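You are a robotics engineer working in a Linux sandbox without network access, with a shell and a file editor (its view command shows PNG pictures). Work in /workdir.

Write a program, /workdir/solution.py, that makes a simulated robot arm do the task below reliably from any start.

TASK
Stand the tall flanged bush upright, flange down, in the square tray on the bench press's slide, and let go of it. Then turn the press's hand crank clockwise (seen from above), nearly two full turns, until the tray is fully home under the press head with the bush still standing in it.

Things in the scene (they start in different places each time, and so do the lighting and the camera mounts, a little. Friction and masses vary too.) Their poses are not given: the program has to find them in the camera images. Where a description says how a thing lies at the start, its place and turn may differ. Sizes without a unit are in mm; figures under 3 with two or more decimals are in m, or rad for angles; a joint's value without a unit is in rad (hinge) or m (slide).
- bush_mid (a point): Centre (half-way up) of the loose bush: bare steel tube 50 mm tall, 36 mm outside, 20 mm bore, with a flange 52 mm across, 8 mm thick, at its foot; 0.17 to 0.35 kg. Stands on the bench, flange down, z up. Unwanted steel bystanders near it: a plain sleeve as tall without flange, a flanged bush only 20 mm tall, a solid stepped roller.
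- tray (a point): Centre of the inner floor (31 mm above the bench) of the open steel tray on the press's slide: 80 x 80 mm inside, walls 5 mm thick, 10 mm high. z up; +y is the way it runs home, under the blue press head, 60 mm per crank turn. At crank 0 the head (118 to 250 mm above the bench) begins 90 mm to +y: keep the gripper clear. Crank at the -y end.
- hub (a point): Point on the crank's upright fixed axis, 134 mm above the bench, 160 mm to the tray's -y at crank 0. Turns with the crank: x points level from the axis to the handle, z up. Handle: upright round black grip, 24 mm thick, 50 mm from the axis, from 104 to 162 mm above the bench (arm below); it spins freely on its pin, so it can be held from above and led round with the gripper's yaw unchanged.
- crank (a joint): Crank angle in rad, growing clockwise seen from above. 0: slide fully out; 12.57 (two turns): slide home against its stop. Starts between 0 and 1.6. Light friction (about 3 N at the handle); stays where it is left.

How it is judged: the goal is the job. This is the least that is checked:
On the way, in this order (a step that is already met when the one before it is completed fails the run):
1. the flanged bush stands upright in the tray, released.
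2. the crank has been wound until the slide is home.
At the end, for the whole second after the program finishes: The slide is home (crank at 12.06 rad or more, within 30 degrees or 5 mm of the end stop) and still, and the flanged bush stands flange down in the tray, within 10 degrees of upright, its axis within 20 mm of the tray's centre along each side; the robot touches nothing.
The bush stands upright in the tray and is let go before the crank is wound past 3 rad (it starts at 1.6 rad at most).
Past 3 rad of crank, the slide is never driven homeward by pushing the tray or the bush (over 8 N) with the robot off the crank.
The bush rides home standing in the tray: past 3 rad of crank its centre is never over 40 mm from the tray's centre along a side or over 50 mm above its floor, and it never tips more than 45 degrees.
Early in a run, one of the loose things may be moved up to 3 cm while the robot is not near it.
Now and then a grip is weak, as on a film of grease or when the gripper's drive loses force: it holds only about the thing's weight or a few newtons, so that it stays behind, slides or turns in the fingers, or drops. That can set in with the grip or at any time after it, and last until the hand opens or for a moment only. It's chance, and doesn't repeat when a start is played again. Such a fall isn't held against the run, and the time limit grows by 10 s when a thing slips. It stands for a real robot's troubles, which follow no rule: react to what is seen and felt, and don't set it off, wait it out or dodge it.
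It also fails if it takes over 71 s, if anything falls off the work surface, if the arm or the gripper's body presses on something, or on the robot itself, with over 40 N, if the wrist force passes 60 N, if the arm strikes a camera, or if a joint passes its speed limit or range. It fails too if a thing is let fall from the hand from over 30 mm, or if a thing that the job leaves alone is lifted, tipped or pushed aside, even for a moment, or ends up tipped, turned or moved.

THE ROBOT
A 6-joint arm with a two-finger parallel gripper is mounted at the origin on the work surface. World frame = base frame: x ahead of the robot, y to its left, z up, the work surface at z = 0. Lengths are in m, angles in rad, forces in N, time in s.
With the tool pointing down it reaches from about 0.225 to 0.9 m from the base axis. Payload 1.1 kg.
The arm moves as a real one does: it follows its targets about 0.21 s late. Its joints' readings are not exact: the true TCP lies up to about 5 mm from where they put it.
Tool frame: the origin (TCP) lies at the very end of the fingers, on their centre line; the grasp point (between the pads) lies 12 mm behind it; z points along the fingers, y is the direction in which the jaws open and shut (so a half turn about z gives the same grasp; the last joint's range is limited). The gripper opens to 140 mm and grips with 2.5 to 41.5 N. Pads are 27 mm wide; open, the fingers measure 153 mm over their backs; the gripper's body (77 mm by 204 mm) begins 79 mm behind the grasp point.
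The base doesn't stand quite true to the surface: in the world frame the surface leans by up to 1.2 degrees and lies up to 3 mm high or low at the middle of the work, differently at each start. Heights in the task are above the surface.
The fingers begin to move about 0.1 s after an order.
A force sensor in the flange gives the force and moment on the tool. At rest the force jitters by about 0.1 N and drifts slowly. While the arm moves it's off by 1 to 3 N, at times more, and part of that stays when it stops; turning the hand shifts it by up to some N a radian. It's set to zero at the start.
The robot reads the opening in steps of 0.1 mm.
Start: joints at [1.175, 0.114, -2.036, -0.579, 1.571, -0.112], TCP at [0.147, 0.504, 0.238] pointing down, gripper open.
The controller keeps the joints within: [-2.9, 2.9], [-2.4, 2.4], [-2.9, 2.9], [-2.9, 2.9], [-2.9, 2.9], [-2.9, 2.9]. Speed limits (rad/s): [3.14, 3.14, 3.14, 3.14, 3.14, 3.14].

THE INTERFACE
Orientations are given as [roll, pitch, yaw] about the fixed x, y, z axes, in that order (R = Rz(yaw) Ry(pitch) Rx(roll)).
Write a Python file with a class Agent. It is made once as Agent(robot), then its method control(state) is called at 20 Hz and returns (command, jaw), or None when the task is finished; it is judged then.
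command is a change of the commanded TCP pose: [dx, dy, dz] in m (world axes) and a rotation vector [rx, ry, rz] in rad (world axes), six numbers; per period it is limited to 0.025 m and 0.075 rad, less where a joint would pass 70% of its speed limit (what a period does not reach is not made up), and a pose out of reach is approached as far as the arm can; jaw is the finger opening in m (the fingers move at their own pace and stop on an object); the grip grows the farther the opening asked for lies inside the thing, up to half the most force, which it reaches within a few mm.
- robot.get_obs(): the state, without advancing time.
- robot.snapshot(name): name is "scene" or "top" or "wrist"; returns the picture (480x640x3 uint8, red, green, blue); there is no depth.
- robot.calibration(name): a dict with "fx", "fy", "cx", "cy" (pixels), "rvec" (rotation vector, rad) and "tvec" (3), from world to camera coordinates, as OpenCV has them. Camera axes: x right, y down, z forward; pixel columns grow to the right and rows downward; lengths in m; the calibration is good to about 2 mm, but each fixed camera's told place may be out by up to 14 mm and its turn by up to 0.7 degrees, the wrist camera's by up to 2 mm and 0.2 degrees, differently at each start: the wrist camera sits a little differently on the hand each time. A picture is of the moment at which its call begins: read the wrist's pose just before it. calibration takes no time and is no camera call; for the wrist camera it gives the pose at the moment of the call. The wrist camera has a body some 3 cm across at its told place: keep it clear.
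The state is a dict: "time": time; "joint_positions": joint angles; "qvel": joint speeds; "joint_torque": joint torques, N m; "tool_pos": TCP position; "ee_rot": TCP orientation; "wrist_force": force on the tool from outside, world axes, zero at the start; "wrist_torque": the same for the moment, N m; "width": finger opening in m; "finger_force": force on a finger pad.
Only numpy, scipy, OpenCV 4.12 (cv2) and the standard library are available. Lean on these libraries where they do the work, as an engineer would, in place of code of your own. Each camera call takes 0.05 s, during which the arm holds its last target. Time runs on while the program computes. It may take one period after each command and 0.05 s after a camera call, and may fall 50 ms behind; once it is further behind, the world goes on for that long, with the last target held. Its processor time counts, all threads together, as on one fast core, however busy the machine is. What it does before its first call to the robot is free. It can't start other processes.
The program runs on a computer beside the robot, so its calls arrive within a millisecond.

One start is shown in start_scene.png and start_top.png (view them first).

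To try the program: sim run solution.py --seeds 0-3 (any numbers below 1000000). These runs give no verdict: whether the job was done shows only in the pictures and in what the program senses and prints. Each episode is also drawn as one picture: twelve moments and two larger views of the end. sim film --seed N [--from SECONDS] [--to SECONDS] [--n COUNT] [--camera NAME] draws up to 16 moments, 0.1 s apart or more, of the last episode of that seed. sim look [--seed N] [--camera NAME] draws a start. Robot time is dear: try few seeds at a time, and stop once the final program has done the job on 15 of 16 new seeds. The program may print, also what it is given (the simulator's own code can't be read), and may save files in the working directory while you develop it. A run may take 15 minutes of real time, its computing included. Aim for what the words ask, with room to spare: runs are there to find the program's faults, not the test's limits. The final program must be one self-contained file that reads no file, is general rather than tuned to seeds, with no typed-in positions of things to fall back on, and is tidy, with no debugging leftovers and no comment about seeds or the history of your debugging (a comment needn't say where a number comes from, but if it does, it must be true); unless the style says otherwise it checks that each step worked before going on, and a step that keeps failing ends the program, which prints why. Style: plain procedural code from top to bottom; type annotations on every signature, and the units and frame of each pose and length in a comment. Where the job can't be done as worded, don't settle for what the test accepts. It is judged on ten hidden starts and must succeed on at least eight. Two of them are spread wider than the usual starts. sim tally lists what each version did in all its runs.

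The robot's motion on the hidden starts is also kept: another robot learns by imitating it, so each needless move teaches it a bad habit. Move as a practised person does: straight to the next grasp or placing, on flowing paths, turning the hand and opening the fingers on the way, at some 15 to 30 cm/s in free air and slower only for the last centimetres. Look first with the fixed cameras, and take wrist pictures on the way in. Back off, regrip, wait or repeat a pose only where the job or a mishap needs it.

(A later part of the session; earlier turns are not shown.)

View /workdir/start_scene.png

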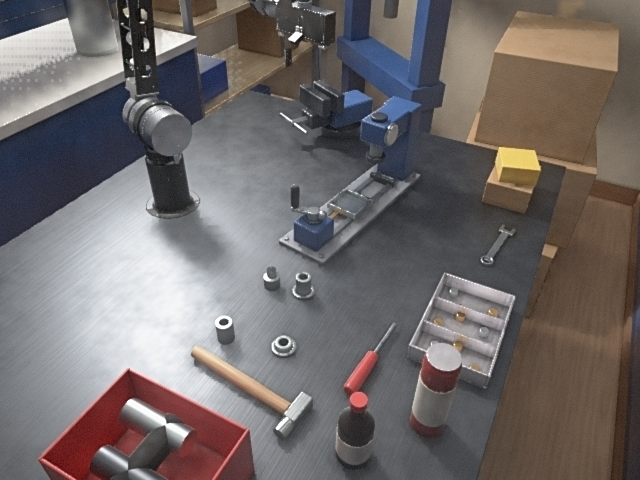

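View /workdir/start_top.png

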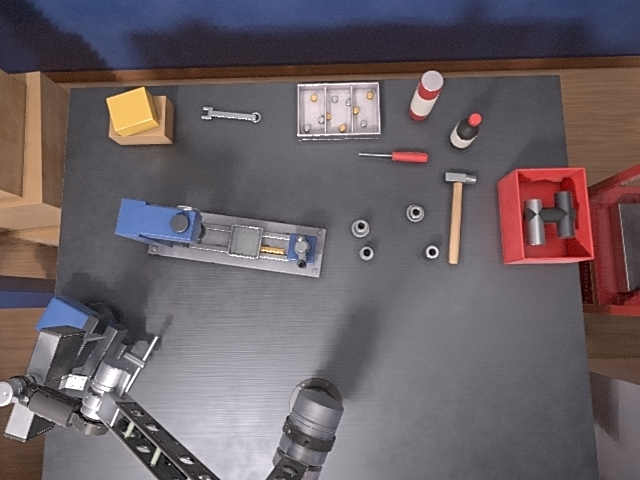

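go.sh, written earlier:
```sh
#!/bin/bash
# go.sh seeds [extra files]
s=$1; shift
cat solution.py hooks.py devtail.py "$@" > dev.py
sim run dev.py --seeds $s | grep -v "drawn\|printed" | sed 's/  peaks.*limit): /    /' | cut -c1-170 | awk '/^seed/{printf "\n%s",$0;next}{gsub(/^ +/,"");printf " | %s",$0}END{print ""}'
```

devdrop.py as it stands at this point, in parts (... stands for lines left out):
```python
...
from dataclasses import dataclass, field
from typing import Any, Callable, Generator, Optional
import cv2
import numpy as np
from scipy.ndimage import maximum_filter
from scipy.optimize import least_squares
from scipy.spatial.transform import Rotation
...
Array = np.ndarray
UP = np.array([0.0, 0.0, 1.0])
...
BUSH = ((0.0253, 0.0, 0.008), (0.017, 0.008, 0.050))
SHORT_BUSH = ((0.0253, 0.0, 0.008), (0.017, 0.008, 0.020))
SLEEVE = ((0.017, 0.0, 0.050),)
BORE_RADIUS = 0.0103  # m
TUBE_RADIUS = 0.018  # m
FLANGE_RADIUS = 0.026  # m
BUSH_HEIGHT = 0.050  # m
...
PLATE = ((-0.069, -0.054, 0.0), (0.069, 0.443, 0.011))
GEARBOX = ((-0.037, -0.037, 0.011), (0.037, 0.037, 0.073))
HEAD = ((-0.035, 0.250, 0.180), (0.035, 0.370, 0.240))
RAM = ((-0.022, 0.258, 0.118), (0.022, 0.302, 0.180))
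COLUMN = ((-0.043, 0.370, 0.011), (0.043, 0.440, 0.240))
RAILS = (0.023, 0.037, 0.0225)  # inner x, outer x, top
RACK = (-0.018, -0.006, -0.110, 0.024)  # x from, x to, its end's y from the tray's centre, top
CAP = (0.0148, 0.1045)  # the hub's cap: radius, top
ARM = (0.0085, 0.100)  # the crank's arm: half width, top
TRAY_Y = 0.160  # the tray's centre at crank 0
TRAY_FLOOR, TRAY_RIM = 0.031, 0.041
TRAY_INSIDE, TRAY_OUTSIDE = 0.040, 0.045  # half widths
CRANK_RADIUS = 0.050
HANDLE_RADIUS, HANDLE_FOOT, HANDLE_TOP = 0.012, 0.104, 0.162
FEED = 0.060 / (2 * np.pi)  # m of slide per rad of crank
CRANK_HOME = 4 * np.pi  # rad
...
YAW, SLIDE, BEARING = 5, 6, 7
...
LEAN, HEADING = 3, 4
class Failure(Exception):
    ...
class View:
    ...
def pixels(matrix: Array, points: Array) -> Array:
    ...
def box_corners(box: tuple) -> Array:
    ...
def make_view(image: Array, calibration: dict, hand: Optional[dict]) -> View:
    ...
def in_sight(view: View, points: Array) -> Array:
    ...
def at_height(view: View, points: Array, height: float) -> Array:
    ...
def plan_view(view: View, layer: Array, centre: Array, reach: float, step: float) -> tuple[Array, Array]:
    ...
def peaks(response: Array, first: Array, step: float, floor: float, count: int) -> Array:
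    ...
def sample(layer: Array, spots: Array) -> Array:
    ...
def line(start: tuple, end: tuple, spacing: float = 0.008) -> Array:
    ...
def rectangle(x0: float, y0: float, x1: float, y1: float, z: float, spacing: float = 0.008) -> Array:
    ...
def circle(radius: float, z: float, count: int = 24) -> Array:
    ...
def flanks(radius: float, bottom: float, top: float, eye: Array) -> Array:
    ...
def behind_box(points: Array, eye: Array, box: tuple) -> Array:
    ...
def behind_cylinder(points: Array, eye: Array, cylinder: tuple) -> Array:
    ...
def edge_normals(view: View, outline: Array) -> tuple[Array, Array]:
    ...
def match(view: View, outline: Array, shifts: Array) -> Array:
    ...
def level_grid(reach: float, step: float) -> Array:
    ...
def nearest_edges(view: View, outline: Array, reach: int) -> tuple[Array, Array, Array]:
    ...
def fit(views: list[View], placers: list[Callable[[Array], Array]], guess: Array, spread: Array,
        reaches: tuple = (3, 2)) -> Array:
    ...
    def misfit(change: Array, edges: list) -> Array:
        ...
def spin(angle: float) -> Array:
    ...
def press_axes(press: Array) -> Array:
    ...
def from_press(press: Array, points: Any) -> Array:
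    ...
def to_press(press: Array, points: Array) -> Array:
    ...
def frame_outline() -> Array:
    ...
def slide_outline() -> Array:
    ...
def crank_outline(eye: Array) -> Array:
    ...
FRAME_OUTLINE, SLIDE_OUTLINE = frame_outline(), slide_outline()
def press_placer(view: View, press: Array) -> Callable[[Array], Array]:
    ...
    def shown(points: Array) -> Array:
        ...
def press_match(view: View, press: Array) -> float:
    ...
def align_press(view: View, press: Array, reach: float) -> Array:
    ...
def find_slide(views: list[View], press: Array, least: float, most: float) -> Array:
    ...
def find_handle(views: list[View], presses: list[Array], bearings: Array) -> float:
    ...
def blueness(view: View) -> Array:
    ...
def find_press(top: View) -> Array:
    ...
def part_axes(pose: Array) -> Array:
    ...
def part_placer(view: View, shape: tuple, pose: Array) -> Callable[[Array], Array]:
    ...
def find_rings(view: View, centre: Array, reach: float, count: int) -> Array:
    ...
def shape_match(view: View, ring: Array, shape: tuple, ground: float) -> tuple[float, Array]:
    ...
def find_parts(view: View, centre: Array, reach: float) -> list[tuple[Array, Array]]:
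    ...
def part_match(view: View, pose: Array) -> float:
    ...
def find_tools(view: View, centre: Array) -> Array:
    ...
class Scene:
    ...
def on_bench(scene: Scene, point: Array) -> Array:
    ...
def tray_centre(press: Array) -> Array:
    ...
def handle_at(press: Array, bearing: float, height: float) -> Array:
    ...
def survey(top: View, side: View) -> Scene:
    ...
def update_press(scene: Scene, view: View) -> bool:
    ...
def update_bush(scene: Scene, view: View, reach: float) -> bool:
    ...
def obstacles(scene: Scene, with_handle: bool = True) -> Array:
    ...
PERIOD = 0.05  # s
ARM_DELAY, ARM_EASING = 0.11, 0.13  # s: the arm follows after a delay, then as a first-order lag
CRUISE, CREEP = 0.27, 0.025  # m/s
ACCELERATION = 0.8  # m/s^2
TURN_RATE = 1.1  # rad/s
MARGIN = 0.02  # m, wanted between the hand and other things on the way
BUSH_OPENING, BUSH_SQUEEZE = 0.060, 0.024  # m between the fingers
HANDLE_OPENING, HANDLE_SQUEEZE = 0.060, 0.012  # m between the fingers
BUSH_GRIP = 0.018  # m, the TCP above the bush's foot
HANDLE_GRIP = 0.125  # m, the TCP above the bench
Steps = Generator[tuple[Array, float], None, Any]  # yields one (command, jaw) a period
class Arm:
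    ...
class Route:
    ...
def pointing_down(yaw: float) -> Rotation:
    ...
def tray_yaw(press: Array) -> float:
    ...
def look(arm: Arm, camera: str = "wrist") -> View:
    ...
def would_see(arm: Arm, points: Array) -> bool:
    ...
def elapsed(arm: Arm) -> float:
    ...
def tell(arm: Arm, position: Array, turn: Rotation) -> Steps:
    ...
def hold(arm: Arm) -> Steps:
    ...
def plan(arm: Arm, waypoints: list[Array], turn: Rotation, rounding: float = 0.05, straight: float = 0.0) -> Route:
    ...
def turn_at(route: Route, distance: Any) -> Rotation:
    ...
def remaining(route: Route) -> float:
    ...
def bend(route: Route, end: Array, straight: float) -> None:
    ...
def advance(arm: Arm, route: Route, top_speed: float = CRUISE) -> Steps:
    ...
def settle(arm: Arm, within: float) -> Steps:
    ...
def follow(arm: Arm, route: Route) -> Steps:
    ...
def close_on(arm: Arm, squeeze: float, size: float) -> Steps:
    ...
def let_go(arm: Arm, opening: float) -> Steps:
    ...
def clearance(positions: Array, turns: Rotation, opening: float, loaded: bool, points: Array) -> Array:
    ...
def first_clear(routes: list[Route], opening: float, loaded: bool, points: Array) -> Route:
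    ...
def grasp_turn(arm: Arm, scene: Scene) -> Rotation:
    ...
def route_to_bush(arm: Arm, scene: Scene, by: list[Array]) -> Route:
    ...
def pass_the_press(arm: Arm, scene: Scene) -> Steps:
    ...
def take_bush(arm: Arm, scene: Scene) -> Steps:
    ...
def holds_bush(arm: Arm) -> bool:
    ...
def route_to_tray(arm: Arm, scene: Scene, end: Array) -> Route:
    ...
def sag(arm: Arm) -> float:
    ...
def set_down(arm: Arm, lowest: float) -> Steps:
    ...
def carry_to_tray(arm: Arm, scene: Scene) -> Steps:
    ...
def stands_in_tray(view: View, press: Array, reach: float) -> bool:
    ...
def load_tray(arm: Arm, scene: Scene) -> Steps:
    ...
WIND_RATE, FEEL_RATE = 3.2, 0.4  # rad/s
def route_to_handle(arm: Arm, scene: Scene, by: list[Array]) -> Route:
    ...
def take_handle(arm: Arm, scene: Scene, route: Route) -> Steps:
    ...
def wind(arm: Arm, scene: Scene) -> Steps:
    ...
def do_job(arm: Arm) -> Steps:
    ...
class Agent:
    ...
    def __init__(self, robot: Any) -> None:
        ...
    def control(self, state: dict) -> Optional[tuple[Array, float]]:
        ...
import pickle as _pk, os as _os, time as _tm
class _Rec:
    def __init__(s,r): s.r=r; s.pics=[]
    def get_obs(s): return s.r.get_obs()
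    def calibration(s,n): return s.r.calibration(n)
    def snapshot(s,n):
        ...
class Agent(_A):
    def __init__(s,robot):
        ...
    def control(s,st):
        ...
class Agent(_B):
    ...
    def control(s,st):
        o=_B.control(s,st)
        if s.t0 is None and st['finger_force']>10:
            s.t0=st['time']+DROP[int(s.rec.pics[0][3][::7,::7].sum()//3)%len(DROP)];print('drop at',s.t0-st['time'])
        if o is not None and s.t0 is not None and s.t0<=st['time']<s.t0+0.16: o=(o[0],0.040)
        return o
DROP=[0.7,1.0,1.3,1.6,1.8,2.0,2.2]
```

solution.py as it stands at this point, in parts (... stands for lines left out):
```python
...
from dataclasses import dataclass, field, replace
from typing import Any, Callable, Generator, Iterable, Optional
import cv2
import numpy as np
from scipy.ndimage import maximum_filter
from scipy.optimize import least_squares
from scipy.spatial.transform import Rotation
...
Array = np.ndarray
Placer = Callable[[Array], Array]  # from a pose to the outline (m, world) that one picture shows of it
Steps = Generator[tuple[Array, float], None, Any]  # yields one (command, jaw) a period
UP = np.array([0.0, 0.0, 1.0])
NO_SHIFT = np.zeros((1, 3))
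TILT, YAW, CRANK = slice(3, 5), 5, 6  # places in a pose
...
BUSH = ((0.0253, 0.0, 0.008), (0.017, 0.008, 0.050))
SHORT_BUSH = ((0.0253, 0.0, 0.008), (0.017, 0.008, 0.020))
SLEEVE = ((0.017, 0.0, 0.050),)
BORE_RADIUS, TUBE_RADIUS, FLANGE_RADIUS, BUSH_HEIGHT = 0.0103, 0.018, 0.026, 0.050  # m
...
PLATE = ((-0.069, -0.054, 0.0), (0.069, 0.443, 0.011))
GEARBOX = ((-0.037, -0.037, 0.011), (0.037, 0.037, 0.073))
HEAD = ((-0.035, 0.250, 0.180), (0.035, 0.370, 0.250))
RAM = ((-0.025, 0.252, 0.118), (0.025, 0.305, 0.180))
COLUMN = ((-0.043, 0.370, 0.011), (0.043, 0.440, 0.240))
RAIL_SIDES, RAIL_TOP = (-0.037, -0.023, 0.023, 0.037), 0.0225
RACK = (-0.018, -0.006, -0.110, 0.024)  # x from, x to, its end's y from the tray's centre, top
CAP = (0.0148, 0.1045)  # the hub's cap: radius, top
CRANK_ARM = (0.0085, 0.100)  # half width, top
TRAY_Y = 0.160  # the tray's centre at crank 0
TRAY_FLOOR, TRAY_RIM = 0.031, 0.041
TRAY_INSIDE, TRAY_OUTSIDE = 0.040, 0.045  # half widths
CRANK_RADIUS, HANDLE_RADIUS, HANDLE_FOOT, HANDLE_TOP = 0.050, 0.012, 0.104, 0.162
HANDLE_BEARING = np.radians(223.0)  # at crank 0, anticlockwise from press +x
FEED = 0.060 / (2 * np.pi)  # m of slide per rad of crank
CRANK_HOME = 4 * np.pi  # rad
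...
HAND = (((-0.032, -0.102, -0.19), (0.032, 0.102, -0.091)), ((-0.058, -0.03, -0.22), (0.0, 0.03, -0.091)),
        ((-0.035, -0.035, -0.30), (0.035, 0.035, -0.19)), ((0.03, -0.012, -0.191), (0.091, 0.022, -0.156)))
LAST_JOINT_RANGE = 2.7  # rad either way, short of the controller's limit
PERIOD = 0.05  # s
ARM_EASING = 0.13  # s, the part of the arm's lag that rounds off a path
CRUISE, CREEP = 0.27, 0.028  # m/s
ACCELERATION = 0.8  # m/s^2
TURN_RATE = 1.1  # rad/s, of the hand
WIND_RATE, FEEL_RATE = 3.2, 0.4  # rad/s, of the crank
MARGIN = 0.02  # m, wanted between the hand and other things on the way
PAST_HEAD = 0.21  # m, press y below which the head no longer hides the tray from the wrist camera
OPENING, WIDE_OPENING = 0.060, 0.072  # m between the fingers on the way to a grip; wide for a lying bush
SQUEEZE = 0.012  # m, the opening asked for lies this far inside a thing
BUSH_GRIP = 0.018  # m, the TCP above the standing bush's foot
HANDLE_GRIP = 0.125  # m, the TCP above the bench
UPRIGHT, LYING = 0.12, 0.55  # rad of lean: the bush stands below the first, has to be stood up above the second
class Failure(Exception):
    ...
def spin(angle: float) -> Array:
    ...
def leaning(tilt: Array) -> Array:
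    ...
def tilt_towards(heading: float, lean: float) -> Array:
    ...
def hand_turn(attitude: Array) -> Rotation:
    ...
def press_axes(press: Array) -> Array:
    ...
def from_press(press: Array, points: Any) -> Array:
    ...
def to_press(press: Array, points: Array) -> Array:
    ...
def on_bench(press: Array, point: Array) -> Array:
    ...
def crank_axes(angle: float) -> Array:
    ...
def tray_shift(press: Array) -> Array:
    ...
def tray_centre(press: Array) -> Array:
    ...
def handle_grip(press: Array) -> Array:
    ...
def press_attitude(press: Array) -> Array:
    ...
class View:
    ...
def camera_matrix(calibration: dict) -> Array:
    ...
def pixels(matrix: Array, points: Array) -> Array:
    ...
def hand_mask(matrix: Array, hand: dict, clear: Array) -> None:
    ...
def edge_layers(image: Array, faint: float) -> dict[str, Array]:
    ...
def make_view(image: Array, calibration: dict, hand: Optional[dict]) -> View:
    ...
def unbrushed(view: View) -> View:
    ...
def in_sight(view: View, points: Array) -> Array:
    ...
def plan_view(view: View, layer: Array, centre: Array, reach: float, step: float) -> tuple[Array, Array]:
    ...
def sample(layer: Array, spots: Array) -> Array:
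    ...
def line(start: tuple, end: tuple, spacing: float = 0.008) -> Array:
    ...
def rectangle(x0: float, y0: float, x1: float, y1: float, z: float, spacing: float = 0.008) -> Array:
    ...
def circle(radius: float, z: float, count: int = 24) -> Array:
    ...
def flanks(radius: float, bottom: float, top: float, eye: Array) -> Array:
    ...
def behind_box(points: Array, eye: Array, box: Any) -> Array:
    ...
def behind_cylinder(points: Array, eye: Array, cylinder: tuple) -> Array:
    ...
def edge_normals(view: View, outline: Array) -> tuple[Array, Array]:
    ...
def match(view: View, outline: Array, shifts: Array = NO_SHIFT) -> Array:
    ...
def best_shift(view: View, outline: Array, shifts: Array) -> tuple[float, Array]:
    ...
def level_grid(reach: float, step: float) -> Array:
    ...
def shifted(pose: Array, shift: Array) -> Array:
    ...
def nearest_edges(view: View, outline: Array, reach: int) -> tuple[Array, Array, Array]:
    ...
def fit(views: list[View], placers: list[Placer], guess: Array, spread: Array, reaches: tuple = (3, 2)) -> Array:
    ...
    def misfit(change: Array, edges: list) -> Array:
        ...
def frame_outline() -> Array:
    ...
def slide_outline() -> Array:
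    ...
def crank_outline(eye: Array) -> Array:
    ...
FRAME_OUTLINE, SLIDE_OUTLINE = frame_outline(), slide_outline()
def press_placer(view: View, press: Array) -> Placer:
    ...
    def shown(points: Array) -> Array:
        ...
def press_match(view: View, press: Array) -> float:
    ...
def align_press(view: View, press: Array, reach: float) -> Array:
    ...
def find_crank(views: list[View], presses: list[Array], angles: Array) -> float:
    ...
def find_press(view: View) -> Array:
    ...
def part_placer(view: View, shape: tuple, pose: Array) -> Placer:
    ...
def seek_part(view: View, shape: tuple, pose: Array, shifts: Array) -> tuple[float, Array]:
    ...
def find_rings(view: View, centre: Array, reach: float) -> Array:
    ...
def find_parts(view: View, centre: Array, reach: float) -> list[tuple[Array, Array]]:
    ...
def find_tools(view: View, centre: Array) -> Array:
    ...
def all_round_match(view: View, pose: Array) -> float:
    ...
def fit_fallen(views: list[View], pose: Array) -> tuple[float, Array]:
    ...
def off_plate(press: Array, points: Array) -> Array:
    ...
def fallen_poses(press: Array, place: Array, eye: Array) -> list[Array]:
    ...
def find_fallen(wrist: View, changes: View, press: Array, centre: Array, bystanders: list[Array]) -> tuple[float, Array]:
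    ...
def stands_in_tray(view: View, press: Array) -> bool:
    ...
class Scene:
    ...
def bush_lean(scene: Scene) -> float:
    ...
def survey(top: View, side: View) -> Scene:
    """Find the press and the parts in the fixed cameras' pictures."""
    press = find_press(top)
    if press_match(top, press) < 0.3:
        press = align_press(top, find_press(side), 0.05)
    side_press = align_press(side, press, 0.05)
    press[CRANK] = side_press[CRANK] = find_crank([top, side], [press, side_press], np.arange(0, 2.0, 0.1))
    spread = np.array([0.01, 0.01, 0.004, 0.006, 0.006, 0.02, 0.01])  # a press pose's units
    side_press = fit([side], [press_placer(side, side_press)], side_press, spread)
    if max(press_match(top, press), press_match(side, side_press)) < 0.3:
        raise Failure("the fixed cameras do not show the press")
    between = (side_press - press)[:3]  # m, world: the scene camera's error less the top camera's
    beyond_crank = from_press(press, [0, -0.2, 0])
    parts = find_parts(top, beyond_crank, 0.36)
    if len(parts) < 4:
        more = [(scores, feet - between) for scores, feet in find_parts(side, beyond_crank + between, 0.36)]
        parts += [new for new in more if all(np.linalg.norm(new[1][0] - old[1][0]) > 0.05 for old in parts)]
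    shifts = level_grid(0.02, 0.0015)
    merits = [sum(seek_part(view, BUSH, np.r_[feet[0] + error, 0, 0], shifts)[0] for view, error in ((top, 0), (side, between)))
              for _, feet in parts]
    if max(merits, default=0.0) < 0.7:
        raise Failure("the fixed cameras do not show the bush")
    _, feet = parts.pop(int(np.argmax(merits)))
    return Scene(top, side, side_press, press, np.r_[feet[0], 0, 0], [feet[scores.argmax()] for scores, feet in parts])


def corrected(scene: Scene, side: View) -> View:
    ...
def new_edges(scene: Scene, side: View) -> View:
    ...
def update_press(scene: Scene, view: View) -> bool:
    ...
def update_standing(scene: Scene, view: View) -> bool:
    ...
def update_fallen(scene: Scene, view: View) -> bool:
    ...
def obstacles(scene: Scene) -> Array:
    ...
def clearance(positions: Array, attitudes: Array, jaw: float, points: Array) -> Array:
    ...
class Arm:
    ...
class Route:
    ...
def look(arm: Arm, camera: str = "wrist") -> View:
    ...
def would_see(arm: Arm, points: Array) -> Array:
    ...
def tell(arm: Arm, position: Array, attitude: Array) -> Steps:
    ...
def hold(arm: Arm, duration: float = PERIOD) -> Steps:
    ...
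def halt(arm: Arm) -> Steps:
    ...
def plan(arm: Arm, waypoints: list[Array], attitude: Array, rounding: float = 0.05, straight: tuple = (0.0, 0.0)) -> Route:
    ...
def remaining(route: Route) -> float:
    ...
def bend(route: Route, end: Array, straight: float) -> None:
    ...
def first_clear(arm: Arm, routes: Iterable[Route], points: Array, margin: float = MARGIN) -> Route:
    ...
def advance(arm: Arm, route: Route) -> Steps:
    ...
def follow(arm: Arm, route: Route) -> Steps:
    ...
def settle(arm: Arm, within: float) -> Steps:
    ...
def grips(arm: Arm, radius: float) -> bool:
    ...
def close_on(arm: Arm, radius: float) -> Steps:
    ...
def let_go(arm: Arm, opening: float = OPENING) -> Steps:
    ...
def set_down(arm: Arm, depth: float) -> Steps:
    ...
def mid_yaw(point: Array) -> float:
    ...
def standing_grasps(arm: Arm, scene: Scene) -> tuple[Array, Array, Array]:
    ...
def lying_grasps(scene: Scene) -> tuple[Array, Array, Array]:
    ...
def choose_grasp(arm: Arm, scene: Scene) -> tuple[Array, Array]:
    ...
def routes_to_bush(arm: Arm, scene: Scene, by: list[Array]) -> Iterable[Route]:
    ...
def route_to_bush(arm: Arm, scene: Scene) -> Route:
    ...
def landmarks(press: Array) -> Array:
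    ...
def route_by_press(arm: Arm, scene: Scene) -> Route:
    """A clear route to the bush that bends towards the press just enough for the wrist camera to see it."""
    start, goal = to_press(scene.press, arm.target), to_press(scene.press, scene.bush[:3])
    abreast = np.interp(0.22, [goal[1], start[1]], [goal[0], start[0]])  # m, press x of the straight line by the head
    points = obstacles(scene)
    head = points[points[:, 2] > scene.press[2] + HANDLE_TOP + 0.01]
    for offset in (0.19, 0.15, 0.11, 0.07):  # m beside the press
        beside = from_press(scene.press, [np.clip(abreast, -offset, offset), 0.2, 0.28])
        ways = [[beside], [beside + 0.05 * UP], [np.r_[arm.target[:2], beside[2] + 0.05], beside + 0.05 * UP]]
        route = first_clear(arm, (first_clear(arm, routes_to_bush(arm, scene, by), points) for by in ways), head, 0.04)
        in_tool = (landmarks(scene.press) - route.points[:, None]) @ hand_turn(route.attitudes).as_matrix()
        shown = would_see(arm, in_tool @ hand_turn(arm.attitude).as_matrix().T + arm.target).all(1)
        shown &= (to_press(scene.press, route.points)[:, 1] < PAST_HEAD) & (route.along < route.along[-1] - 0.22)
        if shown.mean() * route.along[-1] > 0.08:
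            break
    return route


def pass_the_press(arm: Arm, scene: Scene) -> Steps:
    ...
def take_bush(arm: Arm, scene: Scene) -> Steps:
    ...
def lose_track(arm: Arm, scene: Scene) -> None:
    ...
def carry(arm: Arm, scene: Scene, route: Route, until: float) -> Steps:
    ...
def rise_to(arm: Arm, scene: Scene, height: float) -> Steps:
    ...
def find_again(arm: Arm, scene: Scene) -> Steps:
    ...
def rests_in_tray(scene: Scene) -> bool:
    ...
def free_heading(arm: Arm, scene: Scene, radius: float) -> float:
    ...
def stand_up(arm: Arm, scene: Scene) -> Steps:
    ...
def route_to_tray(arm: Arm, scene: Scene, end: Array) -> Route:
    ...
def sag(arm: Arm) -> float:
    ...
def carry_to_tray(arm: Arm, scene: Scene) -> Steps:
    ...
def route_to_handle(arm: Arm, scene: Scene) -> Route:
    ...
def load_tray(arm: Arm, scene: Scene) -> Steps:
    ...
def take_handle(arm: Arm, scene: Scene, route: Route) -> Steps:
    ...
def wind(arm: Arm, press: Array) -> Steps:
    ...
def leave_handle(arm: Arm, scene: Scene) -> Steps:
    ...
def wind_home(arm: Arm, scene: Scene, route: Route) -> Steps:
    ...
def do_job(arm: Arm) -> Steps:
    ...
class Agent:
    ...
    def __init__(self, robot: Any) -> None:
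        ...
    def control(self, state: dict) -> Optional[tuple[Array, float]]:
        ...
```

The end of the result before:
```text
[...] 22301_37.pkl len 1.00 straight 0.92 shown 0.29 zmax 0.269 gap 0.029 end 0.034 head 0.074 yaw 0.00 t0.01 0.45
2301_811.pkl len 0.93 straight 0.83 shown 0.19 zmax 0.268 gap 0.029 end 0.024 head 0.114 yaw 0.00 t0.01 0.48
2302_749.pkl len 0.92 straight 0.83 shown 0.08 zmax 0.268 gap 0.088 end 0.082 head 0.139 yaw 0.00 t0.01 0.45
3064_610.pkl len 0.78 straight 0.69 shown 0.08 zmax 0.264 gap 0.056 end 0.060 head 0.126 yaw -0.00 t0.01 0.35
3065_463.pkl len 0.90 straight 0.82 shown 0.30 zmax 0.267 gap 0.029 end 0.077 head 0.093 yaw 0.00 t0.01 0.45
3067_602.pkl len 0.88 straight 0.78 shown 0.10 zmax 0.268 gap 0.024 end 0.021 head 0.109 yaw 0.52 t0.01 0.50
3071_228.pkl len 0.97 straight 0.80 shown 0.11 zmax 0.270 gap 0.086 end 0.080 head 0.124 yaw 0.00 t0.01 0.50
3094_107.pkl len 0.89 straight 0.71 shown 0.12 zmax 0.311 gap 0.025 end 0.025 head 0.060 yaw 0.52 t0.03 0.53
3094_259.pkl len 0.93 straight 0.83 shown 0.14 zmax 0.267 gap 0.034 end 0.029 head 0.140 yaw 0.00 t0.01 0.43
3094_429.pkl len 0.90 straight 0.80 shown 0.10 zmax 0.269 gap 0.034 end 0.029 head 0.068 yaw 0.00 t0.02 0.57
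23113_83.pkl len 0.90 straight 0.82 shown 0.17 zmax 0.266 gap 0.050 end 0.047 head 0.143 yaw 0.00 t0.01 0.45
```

```bash
cd /workdir; sed -i 's/(0.19, 0.15, 0.11, 0.07):/(0.19, 0.15, 0.11, 0.07, 0.02):/; s/\[0, -0.2, 0\]/[0, -0.15, 0]/; s/beyond_crank, 0.36/beyond_crank, 0.4/; s/beyond_crank + between, 0.36/beyond_crank + between, 0.4/' solution.py; echo "DROP=[0.7,1.0,1.3,1.6,1.8,2.0,2.2]" > d1.py; mv d/r_* d/old; ./go.sh 20-23 inject.py d1.py | sed 's/ | update_fallen/\n      uf/g'
```

```text

seed 20: ran (19.67 s, 0.12 s of it while the program computed) | {'wrist_N': 26.21, 'joint_speed': 0.25} | drop at 1.0 | sag 4.0 | the bush is not in the hand | sag 2.0 | sag 0.0 | stands_in_tray (0.63, [3.0, 0.0]) | the slide is home, with the crank at 12.54 rad | stands_in_tray (0.47, [1.0, -4.0]) | the bush is seen standing in the tray | /workdir/d/r_1799223224_118.pkl
seed 21: ran (31.12 s, 0.68 s of it while the program computed) | {'wrist_N': 19.72, 'joint_speed': 0.58} | drop at 1.2999999999999998 | sag 4.0 | the bush is not in the hand | find_fallen (0.6, array([-0.17 , -0.055,  0.031]), array([-0.73, -1.49]))
      uf (True, array([-0.17 , -0.055,  0.032]), array([-0.73, -1.5 ]))
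      uf (True, array([-0.17 , -0.056,  0.033]), array([-0.74, -1.5 ]))
      uf (True, array([-0.17 , -0.056,  0.033]), array([-0.74, -1.5 ]))
      uf (True, array([-0.17 , -0.055,  0.032]), array([-0.74, -1.5 ]))
      uf (True, array([-0.169, -0.05 ,  0.031]), array([-0.86, -1.48]))
      uf (True, array([-0.17 , -0.049,  0.027]), array([-0.82, -1.43])) | the bush has fallen over: standing it up | free_heading -0.96 | sag 2.0 | sag 1.0 | stands_in_tray (0.51, [4.0, 0.0]) | the slide is home, with the crank at 12.54 rad | stands_in_tray (0.39, [0.0, 1.0]) | the bush is seen standing in the tray | /workdir/d/r_1799223237_650.pkl
seed 22: ran (31.83 s, 1.13 s of it while the program computed) | {'wrist_N': 31.77, 'joint_speed': 0.39} | drop at 1.0 | sag 3.0 | the bush is not in the hand | find_fallen (0.71, array([0.128, 0.051, 0.023]), array([-0.12, -1.61]))
      uf (True, array([0.128, 0.051, 0.022]), array([-0.12, -1.59]))
      uf (True, array([0.129, 0.052, 0.021]), array([-0.13, -1.59]))
      uf (True, array([0.129, 0.052, 0.02 ]), array([-0.13, -1.59]))
      uf (True, array([0.129, 0.052, 0.019]), array([-0.13, -1.59]))
      uf (True, array([0.129, 0.052, 0.018]), array([-0.14, -1.59]))
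      uf (True, array([0.13 , 0.051, 0.02 ]), array([-0.19, -1.66])) | the bush has fallen over: standing it up | free_heading -1.13 | sag 3.0 | sag 3.0 | stands_in_tray (0.57, [2.0, 0.0]) | the slide is home, with the crank at 12.54 rad | stands_in_tray (0.34, [3.0, -5.0]) | the bush is seen standing in the tray | /workdir/d/r_1799223238_936.pkl
seed 23: ran (20.07 s, 0.12 s of it while the program computed) | {'wrist_N': 20.06, 'joint_speed': 0.32} | drop at 1.2999999999999998 | sag 0.0 | the bush is not in the hand | sag 4.0 | sag 1.0 | stands_in_tray (0.64, [2.0, 0.0]) | the slide is home, with the crank at 12.55 rad | stands_in_tray (0.45, [0.0, -3.0]) | the bush is seen standing in the tray | /workdir/d/r_1799223227_827.pkl | 4 run
```

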